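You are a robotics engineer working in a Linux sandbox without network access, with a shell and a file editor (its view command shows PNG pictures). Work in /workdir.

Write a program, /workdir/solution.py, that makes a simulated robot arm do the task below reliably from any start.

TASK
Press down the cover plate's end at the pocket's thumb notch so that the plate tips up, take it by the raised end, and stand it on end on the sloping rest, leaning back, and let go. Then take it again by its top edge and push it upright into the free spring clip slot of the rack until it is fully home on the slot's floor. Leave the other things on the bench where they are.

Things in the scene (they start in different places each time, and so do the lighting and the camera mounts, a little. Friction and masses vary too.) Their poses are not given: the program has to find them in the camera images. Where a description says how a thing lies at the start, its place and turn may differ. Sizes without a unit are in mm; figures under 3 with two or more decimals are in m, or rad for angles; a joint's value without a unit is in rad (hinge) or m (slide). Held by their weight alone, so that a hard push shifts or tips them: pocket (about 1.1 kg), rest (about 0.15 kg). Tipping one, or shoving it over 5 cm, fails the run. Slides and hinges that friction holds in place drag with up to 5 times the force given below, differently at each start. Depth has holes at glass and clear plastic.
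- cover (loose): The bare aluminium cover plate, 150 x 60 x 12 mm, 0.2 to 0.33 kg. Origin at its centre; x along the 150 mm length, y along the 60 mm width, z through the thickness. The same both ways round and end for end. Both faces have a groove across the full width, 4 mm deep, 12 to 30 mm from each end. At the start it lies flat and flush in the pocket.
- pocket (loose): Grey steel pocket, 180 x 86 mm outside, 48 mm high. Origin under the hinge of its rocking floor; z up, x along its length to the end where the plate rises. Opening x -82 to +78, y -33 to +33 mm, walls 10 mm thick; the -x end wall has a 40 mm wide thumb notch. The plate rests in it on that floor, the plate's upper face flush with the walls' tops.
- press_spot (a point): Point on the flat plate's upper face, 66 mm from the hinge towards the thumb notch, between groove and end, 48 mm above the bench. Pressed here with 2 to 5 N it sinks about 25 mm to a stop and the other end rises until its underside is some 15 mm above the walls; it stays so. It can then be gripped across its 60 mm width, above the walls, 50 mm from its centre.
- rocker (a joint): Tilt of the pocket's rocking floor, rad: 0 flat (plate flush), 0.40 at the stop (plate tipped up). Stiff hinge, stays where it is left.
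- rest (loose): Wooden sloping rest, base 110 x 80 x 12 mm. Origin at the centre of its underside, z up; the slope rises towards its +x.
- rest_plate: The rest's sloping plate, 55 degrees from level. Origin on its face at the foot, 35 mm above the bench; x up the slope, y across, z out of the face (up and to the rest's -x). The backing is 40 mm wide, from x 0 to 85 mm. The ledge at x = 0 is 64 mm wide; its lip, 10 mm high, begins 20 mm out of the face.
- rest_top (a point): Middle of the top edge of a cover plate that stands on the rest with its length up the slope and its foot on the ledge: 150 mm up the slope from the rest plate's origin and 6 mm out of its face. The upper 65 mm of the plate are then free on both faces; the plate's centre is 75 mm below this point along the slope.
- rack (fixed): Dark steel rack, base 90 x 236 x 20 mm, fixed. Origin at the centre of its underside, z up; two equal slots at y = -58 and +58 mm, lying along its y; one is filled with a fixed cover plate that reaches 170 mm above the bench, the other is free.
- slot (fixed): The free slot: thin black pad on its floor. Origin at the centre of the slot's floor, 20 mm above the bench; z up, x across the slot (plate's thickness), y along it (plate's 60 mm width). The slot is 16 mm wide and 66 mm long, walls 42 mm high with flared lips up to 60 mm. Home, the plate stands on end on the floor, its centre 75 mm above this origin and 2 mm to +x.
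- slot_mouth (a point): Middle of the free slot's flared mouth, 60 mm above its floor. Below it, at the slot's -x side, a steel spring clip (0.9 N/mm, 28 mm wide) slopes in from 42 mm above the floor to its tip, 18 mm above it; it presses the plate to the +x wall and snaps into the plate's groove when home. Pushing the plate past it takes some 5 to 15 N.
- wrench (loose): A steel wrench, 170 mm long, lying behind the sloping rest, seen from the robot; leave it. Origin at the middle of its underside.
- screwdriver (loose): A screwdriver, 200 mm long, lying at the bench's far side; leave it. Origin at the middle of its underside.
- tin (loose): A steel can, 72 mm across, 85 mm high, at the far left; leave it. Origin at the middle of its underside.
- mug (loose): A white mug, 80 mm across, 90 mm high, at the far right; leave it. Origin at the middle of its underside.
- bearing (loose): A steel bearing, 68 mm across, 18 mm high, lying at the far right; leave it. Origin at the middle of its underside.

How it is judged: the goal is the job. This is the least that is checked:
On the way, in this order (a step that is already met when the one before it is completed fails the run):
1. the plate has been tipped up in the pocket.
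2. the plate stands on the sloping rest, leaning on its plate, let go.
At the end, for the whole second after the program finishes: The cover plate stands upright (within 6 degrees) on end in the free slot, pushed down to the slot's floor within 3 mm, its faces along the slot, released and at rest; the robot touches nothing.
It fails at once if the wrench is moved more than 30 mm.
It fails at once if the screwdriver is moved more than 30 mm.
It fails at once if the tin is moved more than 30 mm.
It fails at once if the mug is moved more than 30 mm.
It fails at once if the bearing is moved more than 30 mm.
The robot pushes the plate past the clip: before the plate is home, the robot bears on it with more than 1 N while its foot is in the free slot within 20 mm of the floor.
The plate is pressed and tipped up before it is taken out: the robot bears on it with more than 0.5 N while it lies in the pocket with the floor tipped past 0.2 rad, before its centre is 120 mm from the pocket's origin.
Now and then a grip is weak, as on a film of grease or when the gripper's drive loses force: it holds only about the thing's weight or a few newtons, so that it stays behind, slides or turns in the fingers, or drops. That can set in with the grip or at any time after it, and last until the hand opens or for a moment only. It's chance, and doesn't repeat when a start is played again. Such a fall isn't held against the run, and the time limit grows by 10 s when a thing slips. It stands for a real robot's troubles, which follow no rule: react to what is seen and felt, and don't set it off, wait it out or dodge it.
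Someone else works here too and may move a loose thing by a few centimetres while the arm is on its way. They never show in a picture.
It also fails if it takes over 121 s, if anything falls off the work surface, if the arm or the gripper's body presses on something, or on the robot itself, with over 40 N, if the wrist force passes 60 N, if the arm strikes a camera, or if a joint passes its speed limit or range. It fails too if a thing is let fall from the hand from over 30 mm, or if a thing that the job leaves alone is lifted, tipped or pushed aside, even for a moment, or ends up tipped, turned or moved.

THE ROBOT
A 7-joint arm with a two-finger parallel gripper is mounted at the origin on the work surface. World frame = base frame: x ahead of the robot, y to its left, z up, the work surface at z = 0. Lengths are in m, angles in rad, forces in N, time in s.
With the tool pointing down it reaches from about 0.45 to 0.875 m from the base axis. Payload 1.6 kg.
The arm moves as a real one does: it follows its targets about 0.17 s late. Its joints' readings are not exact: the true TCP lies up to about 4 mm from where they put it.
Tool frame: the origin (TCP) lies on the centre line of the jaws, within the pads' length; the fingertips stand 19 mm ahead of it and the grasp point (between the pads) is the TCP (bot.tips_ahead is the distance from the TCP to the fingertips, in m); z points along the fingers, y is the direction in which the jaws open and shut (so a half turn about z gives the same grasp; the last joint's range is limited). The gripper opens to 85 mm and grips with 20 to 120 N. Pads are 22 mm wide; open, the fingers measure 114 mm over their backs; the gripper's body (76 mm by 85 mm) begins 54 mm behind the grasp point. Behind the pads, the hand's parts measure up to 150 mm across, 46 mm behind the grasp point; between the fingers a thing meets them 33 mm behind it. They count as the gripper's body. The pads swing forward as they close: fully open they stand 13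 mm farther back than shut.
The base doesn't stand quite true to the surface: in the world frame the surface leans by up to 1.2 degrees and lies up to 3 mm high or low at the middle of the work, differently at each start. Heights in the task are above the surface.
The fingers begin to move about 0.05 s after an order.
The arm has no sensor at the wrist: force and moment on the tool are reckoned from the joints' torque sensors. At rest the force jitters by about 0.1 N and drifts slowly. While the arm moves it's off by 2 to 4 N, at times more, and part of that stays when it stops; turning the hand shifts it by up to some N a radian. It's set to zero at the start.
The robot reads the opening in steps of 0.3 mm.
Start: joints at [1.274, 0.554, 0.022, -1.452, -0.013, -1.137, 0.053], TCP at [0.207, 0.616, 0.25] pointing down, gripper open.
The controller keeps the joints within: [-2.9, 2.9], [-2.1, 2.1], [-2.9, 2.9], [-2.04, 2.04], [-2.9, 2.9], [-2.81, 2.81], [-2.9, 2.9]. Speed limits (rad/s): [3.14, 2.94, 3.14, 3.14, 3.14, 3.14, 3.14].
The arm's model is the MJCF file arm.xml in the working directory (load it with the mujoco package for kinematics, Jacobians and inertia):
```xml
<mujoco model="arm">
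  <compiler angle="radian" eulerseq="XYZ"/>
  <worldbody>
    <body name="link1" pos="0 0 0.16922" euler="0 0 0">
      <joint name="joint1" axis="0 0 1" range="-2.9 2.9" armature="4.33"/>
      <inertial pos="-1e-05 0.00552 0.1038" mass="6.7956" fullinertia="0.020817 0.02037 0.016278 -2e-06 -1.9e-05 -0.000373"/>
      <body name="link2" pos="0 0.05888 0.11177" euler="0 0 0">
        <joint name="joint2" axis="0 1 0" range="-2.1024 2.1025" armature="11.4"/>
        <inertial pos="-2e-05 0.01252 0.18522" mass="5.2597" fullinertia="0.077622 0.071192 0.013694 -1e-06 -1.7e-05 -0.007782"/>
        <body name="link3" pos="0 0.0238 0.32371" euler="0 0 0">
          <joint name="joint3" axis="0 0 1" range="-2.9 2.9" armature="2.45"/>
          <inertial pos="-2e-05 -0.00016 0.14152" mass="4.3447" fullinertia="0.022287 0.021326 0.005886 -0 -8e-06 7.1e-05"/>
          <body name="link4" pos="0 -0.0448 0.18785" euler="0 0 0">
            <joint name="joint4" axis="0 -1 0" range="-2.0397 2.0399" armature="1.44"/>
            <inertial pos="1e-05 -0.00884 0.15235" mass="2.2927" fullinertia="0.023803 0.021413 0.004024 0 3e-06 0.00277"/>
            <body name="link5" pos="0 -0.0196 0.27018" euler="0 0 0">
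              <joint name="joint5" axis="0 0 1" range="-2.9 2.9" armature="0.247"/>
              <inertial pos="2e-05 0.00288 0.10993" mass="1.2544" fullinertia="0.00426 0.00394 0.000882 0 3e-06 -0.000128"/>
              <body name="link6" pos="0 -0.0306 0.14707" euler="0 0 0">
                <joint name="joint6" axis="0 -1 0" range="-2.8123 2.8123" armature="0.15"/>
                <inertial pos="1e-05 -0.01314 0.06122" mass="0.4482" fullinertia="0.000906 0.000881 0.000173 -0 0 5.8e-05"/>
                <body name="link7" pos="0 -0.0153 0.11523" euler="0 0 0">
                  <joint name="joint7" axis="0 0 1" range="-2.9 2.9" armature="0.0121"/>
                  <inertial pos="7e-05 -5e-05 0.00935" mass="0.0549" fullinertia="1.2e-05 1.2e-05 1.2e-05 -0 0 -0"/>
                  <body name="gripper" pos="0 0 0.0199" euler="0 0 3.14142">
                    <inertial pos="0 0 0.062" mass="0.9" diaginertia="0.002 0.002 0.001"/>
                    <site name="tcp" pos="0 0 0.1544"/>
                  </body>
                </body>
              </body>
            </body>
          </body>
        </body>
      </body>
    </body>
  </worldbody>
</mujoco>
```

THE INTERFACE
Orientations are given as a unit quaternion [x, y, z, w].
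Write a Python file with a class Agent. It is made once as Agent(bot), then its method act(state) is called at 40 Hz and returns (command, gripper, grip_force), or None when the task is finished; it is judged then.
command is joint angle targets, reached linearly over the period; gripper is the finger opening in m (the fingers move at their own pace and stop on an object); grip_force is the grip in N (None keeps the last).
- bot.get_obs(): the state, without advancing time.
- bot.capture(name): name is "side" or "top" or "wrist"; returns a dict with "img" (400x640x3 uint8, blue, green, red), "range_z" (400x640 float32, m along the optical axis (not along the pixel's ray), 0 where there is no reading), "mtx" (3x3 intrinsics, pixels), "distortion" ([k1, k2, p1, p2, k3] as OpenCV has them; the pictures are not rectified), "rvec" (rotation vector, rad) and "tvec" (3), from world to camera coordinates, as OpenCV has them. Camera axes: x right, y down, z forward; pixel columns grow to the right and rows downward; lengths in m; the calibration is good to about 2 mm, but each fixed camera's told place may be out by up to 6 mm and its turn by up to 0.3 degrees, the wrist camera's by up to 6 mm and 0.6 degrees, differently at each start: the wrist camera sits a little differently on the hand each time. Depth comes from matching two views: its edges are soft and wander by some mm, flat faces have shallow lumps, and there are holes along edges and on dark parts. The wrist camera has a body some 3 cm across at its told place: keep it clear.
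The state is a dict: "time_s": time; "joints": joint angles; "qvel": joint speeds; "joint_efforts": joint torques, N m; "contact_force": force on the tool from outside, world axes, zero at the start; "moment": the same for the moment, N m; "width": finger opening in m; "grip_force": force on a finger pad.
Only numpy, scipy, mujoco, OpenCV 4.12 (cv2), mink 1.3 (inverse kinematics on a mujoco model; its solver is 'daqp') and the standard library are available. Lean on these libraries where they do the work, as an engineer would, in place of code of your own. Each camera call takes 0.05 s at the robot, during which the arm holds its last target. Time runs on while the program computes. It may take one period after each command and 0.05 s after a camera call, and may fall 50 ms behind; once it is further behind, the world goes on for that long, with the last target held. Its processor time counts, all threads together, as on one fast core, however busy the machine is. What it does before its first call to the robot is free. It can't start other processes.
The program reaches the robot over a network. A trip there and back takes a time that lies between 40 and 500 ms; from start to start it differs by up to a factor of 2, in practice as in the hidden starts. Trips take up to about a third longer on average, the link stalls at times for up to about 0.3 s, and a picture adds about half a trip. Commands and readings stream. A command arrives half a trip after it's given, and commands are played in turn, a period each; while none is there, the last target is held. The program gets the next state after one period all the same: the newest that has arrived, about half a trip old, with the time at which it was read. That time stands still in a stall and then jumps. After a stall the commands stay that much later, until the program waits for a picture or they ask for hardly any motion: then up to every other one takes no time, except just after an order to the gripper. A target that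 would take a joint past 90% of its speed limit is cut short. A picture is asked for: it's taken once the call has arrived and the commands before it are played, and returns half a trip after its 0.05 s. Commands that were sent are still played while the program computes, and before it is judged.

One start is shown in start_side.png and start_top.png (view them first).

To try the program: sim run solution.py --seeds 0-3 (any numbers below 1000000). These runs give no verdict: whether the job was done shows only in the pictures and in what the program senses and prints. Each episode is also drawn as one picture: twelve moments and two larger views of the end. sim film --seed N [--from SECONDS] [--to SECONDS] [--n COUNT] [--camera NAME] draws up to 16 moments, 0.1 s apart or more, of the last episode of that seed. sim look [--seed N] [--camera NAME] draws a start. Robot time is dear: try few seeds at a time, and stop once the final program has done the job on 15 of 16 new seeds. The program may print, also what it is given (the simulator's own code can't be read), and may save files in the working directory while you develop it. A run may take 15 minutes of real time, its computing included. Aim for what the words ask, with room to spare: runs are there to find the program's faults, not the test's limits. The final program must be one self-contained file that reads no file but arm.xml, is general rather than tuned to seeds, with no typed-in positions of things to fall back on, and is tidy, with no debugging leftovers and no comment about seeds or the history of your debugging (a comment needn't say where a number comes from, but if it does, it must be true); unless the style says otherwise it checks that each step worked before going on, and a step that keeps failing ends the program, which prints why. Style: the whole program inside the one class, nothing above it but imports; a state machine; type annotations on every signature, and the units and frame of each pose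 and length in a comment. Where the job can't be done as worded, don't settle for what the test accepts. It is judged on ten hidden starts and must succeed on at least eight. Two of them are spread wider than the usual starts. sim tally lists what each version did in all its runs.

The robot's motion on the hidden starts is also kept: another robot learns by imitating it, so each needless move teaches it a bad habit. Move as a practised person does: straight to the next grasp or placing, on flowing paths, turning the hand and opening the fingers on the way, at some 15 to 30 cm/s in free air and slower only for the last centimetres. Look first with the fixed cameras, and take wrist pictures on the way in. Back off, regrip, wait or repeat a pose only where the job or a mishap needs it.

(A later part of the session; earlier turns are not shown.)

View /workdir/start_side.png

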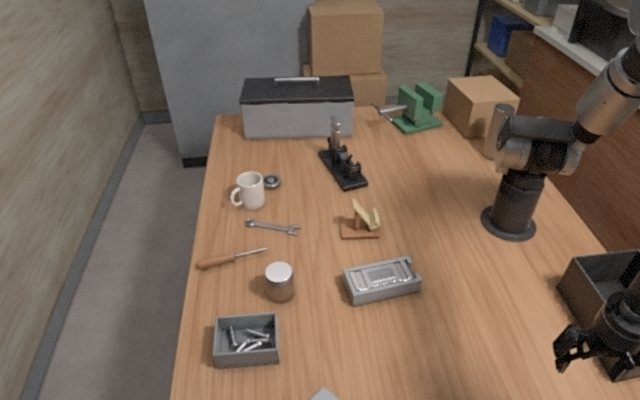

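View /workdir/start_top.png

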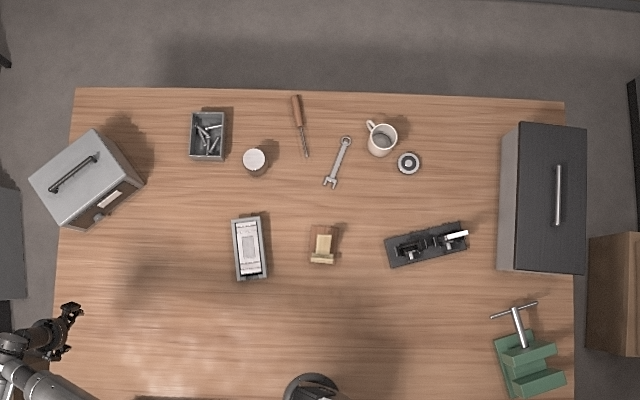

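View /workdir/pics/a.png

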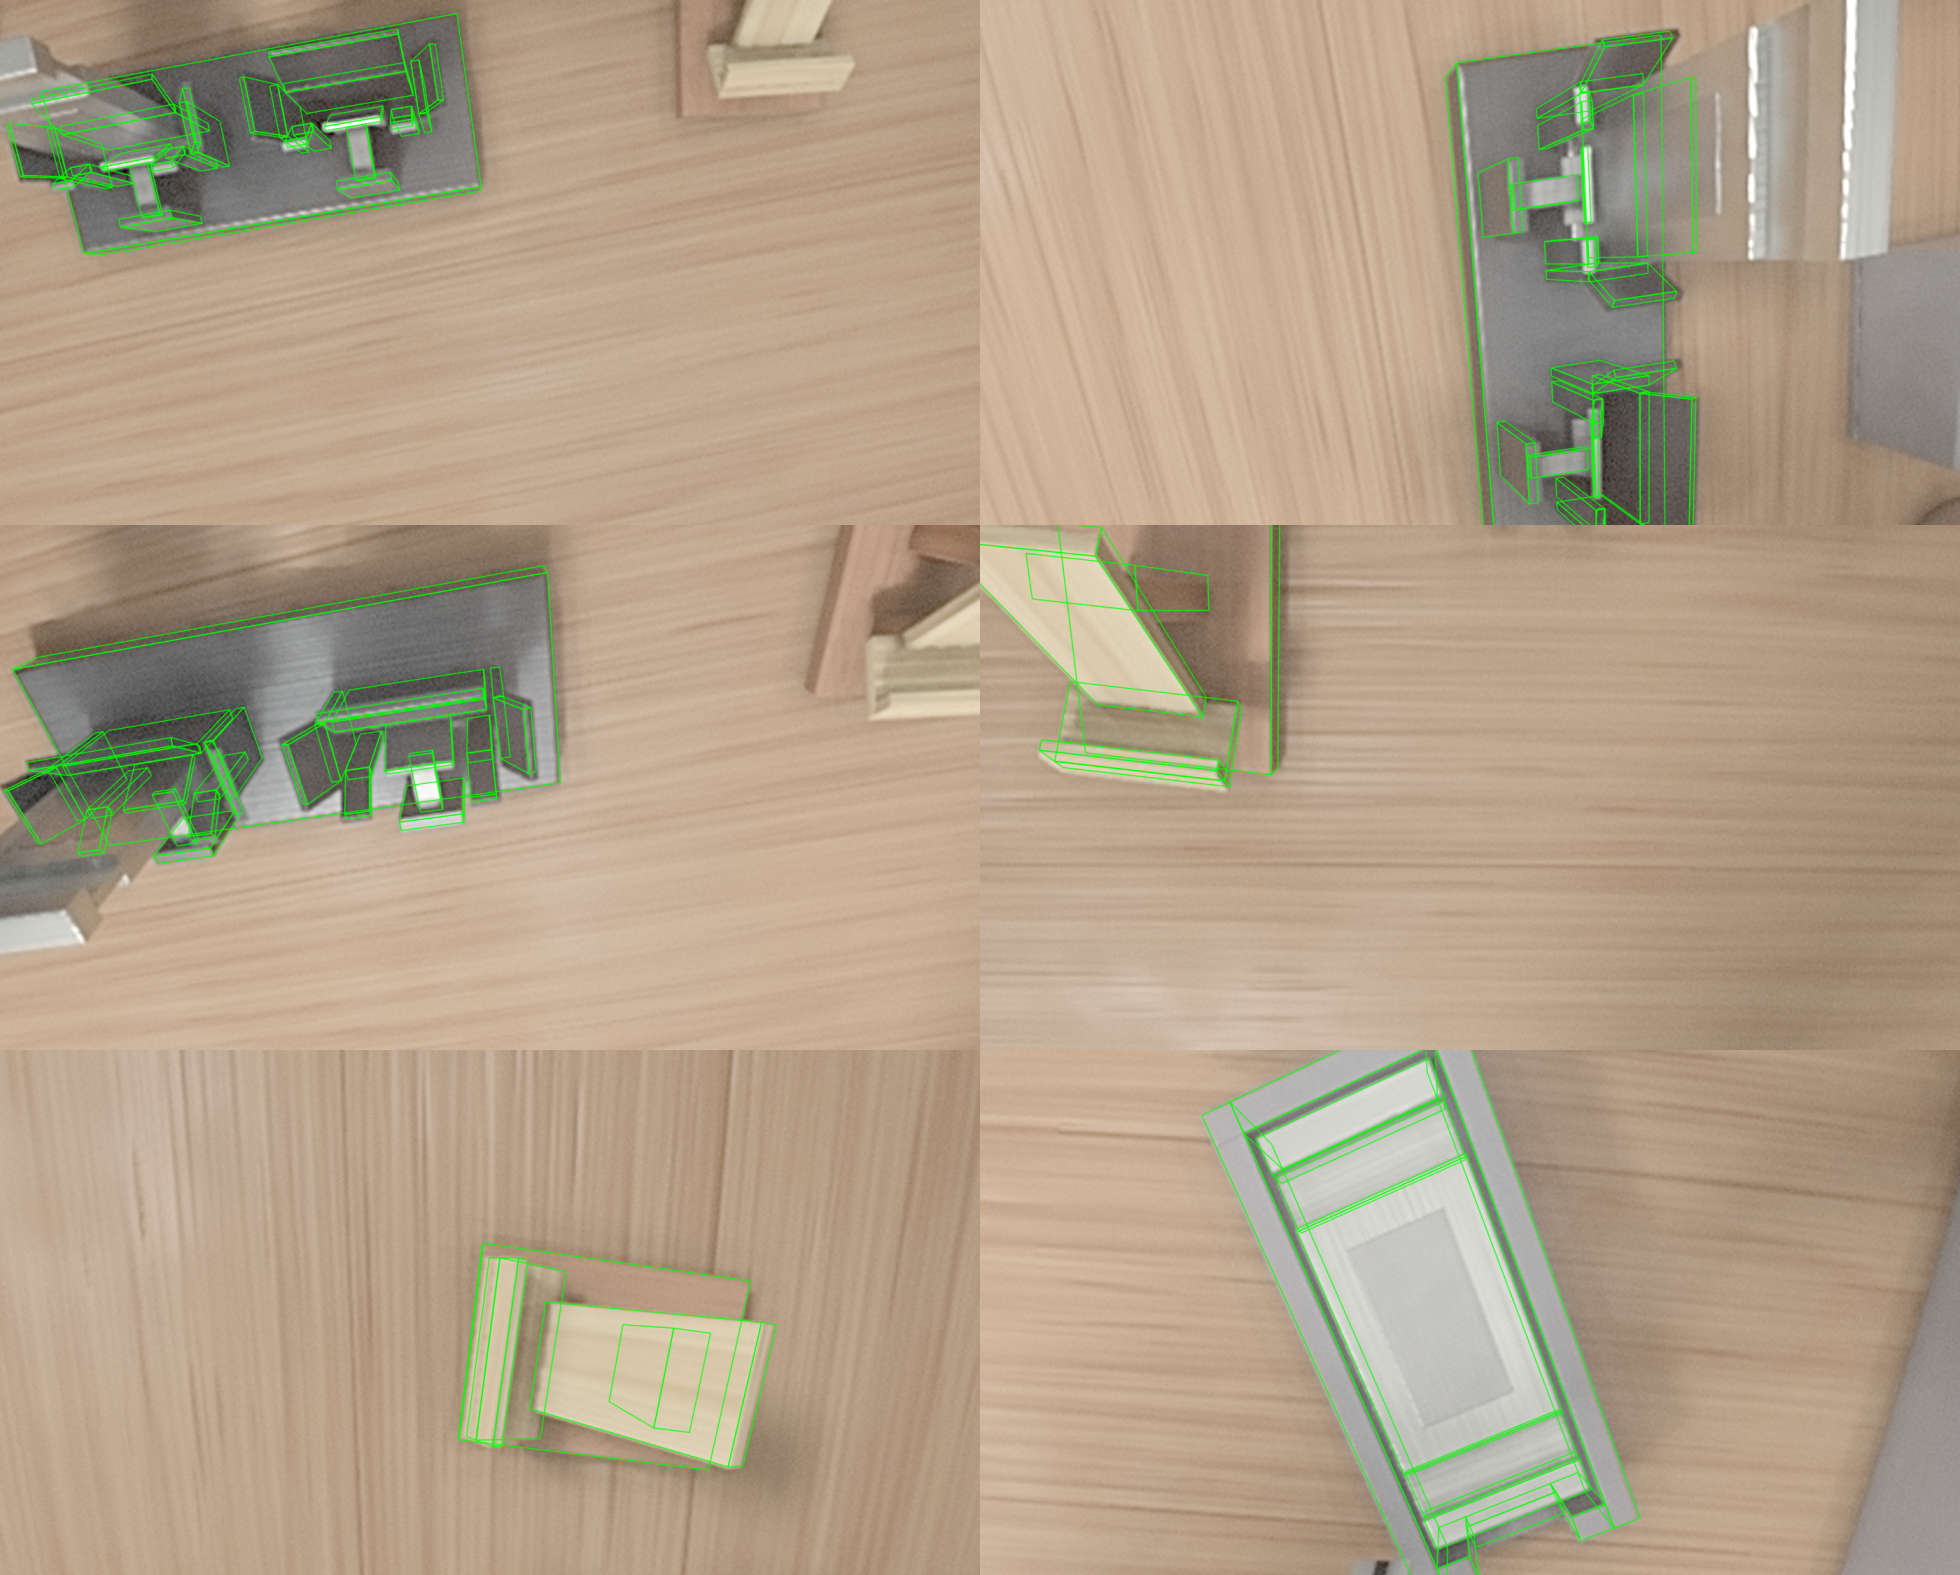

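```bash
cd /workdir; cat > dev/ed.py <<'E'
def edit(pairs,f='/workdir/solution.py'):
    s=open(f).read()
    for a,b in pairs:
        assert s.count(a)==1,(s.count(a),a); s=s.replace(a,b)
    open(f,'w').write(s)
def between(a,b,new,f='/workdir/solution.py'):
    s=open(f).read(); assert s.count(a)==1,a; i=s.index(a); j=s.index(b,i); open(f,'w').write(s[:i]+new+s[j:])
E
cat > /tmp/e.py <<'E'
from ed import *
between("        # The outlines of pocket and rack","    def _relocate",'''        pose = self._fit_fixture(shape, pose)
        # The outlines are the same end for end: compare the heights where the two ways round differ.
        turned = pose @ self._pose((skin[:, 0].min() + skin[:, 0].max(), 0, 0), yaw=np.pi)
        one, other = (self._height_map(self._out_of(way, skin)) for way in (pose, turned))
        telling = (np.abs(one - other) > 0.012) & (np.minimum(np.minimum(one, other), heights) > -0.5)
        agreement = np.sum(((one - other) * (heights - np.median(heights[telling])))[telling]) if telling.any() else 0
        self.poses[name] = pose if agreement >= 0 else self._fit_fixture(shape, turned)
        return miss < 0.5

''')
between("    def _fit_fixture","    def _loose_points",'''    def _fit_fixture(self, shape: str, guess: NDArray) -> NDArray:
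        """The pose of a shape standing on the bench, fitted to the view."""
        skin, points = self.skins[shape], self.view["raised"]
        points = points[self._within(self._into(guess, points), skin.min(0) - 0.012, skin.max(0) + 0.012)]
        return self._fit(self.shapes[shape], guess, self._thinned(points, 1200), self.view["camera"][:3, 3],
                         (0, 1, 5), 0.012, self.view["noise"])

''')
between("        corner = self._pose((self.PAD_HALF","        best, least = None",'''        reaches = np.arange(0.014, -0.008, -0.001)
        heading = self._tool()[:3, 0]
        options = []
        for end, along, angle in product((0.0, np.pi), (0.055, 0.035), np.radians(np.arange(5, 86, 10))):
            plate = self.plate @ self._pose(yaw=end)
            tool = plate @ self._width_grip(along, angle, 0.0)
            clear = self._headroom(relief, tool, hand + np.outer(reaches, (0, 0, 1))[:, None]) > 0.003
            reach = reaches[clear.argmax()]
            # m, how far the pads' leading corner gets past the plate's near face
            bite = self.THICK / 2 + reach * np.sin(angle) + self.PAD_HALF * np.cos(angle)
            if clear.any() and bite > 0.008:
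                turn = np.arccos(np.clip(tool[:3, 0] @ heading, -1, 1))
                cost = abs(angle - np.radians(45)) - 100 * min(bite, 0.018) + 5 * along + 0.3 * turn
                options.append((cost, plate, self._width_grip(along, angle, reach)))
''')
edit([("self._fit_fixture(shape, pose)[1]","self._fit_fixture(shape, pose)"),
("miss = np.minimum(np.abs(seen - template[:, 2].astype(np.float32)) / 0.015, 1)","miss = np.clip((np.abs(seen - template[:, 2].astype(np.float32)) - 0.004) / 0.012, 0, 1)"),
("tool: NDArray, body: NDArray) -> float:","tool: NDArray, body: NDArray) -> NDArray:"),
('''of points given in the tool frame."""''','''of each set of points given in the tool frame."""'''),
("return float(np.min(points[:, 2] - self._height_at(relief, points)))","return np.min(points[..., 2] - self._height_at(relief, points), axis=-1)"),
("if miss > 0.36:","if miss > 0.39:"),
])
E
PYTHONPATH=dev python /tmp/e.py
sed -i "s/print('    fit',x\[0\],round(r\[0\]\*1e3,3),xyy(r\[1\]))/print('    fit',x[0],xyy(r))/" dev/off.py
sed 's/        self.poses\[name\] = pose if agreement/        print("      agree",agreement,telling.sum())\n&/' solution.py > /tmp/solution.py; sed "s|sys.path.insert(0,'/workdir')|sys.path.insert(0,'/tmp')|" dev/off.py > dev/off_t.py; OMP_NUM_THREADS=1 python dev/off_t.py | grep -v '^ *\[' 
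cat > dev/head.py <<'E'

Base=Agent
import pickle, time, os
class Agent(Base):
    FAULT=None
    def __init__(s,bot):
        super().__init__(bot); s.L=[]; s.V=[]; s.id=None; s.cur='-'; s.t0=0
        np.set_printoptions(precision=1,suppress=True,linewidth=200)
        for n in 'survey press take stand regrip insert push check find'.split(): s.wrap(n)
    def wrap(s,n):
        f=getattr(s,'_'+n)
        def g():
            s.cur=n; s.t0=len(s.L); print(f"[{s.obs['time_s']:.1f}] {n}"); return (yield from f())
        setattr(s,'_'+n,g)
    def _look(s,name):
        super()._look(name)
        if s.id is None: s.id=int(abs(s.view['shot']['tvec'][2])*1e7)%100000; print('ID',s.id,'shift',s.mount_shift*1e3)
        s.V.append(dict(name=name,state=s.cur,shot=s.view['shot'],camera=s.view['camera'],tool=s.view['tool'],obs=s.obs,q=s.arm.q,bench=s.bench,items=[],poses=dict(s.poses),held=s.held,plate=s.plate,mount=s.mount,shift=s.mount_shift,side=s.free_side,clutter=s.clutter))
    def d(s,A,B):
        E=np.linalg.inv(A)@B; return f"{E[:3,3]*1e3} {np.degrees(Rotation.from_matrix(E[:3,:3]).as_rotvec())}"
    def _search(s,*a):
        r=super()._search(*a); s.miss=r[1]; return r
    def _best_plate(s,*a):
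        r=super()._best_plate(*a); s.sup=r[0]*1e4; return r
    def _detect(s,n,sh):
        r=super()._detect(n,sh); T=s.poses[n]; print(f"   {n} {T[:2,3]*1e3} {np.degrees(np.arctan2(T[1,0],T[0,0])):.0f} miss {s.miss:.2f}"); s.V[-1]['items'].append((sh,T)); return r
    def _relocate(s,n,sh):
        o=s.poses[n]; r=super()._relocate(n,sh); print(f"   {n} {r} {s.d(o,s.poses[n])} miss {s.miss:.2f}"); s.V[-1]['items'].append((sh,s.poses[n])); return r
    def _refine_plate(s,g):
        r=super()._refine_plate(g); print(f"   plate {r} {s.d(g[0],s.plate)} sup {s.sup:.0f}"); s.V[-1]['items'].append(('plate',s.plate)); return r
    def _refine_held(s):
        o=s.held; r=super()._refine_held(); print(f"   held {r} {s.d(o,s.held)} sup {s.sup:.0f} w {s.obs['width']*1e3:.1f}"); s.V[-1]['items'].append(('plate',s.view['tool']@s.held)); return r
    def _halt(s):
        print('   HALT',s.obs['time_s'],s.obs['contact_force'],s.obs['width']); yield from super()._halt()
    def fault(s,r): return r
    def act(s,st):
        t=time.process_time(); r=super().act(st)
        if r is None:
            pickle.dump((s.L,s.V),open(f'data/r{s.id}.pkl','wb')); return None
        r=s.fault(r)
        s.L.append(dict(st,cmd=r[0],open=r[1],state=s.cur,cpu=time.process_time()-t,bench=s.bench)); return r
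E
cat > dev/go.sh <<'E'
#!/bin/bash
cd /workdir; cat solution.py dev/head.py $2 > dev/logged.py; sim run dev/logged.py --seeds $1
E
chmod +x dev/go.sh
```

```text
    search full 712 0.243 [  0.594   0.154 -40.   ]
    fit full [  0.5997   0.1595 -37.2081]
      agree 0.045251276 106
    search rest 194 0.275 [ 0.666 -0.014 20.   ]
    fit rest [ 0.6696 -0.0152 17.9561]
      agree 0.23834738 567
    search rack 1449 0.37 [ 0.438 -0.272 10.   ]
    fit rack [ 0.4406 -0.2663  8.2609]
      agree 0.13436043 388
press
0 0.814972638 [ 2.8527 -2.6352  3.0867] 1.0
tilt 0.0 0.004654249999999971
    search full 675 0.256 [ 0.552 -0.344 10.   ]
    fit full [ 0.557  -0.3434  6.0712]
      agree 0.039419744 108
    search rest 225 0.218 [0.468 0.016 0.   ]
    fit rest [ 0.4664  0.0149 -3.0024]
      agree 0.32350877 618
    search rack 1468 0.43 [  0.39    0.328 -10.   ]
    fit rack [ 0.3896  0.3176 -9.4385]
      agree 0.15111716 387
press
1 0.6971311899999999 [-0.7913 -0.8865  3.8736] 1.0
tilt 0.0 0.002311000000000174
    search full 739 0.232 [  0.582   0.346 -20.   ]
    fit full [  0.5801   0.3492 -19.8904]
      agree 0.04842321 109
    search rest 225 0.233 [ 0.516 -0.068  0.   ]
    fit rest [ 0.5194 -0.0686  0.4309]
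      agree 0.29783693 617
    search rack 1382 0.435 [  0.63   -0.248 160.   ]
    fit rack [  0.625   -0.2427 164.708 ]
      agree -0.10058593 324
    fit rack [  0.6234  -0.2439 -14.3489]
press
2 0.6920904800000001 [ 4.1249 -1.2931 -0.0028] -1.0
tilt 0.0 0.0021655099999997596
    search full 707 0.231 [ 0.552 -0.344 30.   ]
    fit full [ 0.5506 -0.3482 28.74  ]
      agree 0.024564844 106
    search rest 214 0.231 [  0.564   0.112 -10.   ]
    fit rest [ 0.5662  0.114  -7.2414]
      agree 0.29460913 607
    search rack 1390 0.403 [0.552 0.4   0.   ]
    fit rack [ 0.551   0.393  -4.1302]
      agree 0.12835617 362
press
3 0.6313042179999995 [2.1331 3.5096 2.2232] -1.0
tilt 0.0 0.002816800000000619
    search rack 529 0.253 [ 0.557   0.387  -4.1302]
    fit rack [ 0.5544  0.3905 -3.3348]
rack0 True 0.06921497999999993 0.10781133999999959 [0.5543 0.3905 0.0004]
    search rack 529 0.286 [ 0.5544  0.3905 -3.3348]
    fit rack [ 0.5534  0.3896 -3.4293]
rack1 True 0.054108869000000226 0.09343851999999941 [ 0.5533  0.3896 -0.0001]
    search rack 529 0.243 [ 0.5534  0.3896 -3.4293]
    fit rack [ 0.5542  0.3897 -3.4664]
rack2 True 0.04904723000000022 0.0996967910000004 [ 0.5542  0.3897 -0.0004]
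    search rest 529 0.255 [ 0.5722  0.108  -7.2414]
    fit rest [ 0.5714  0.1071 -7.4185]
rest0 True 0.058837729000000394 0.04820402999999995 [ 0.5713  0.1071 -0.0003]
    search rest 529 0.13 [ 0.5714  0.1071 -7.4185]
    fit rest [ 0.5711  0.1077 -7.637 ]
rest1 True 0.03390644999999992 0.05041426099999935 [ 0.571   0.1077 -0.0002]
    search full 529 0.126 [ 0.5566 -0.3602 28.74  ]
    fit full [ 0.557  -0.3573 26.4081]
pocket0 True 0.04529153000000008 0.07595041999999985 [ 0.5569 -0.3573  0.0008]
    search full 529 0.16 [ 0.557  -0.3573 26.4081]
    fit full [ 0.5572 -0.3572 26.5459]
pocket1 True 0.042870620000000415 0.06137943999999962 [ 0.5572 -0.3572  0.0008]
    search full 529 0.156 [ 0.5572 -0.3572 26.5459]
    fit full [ 0.5572 -0.3573 26.262 ]
pocket2 True 0.05810378899999957 0.07570102000000034 [ 0.5571 -0.3573  0.0008]
```

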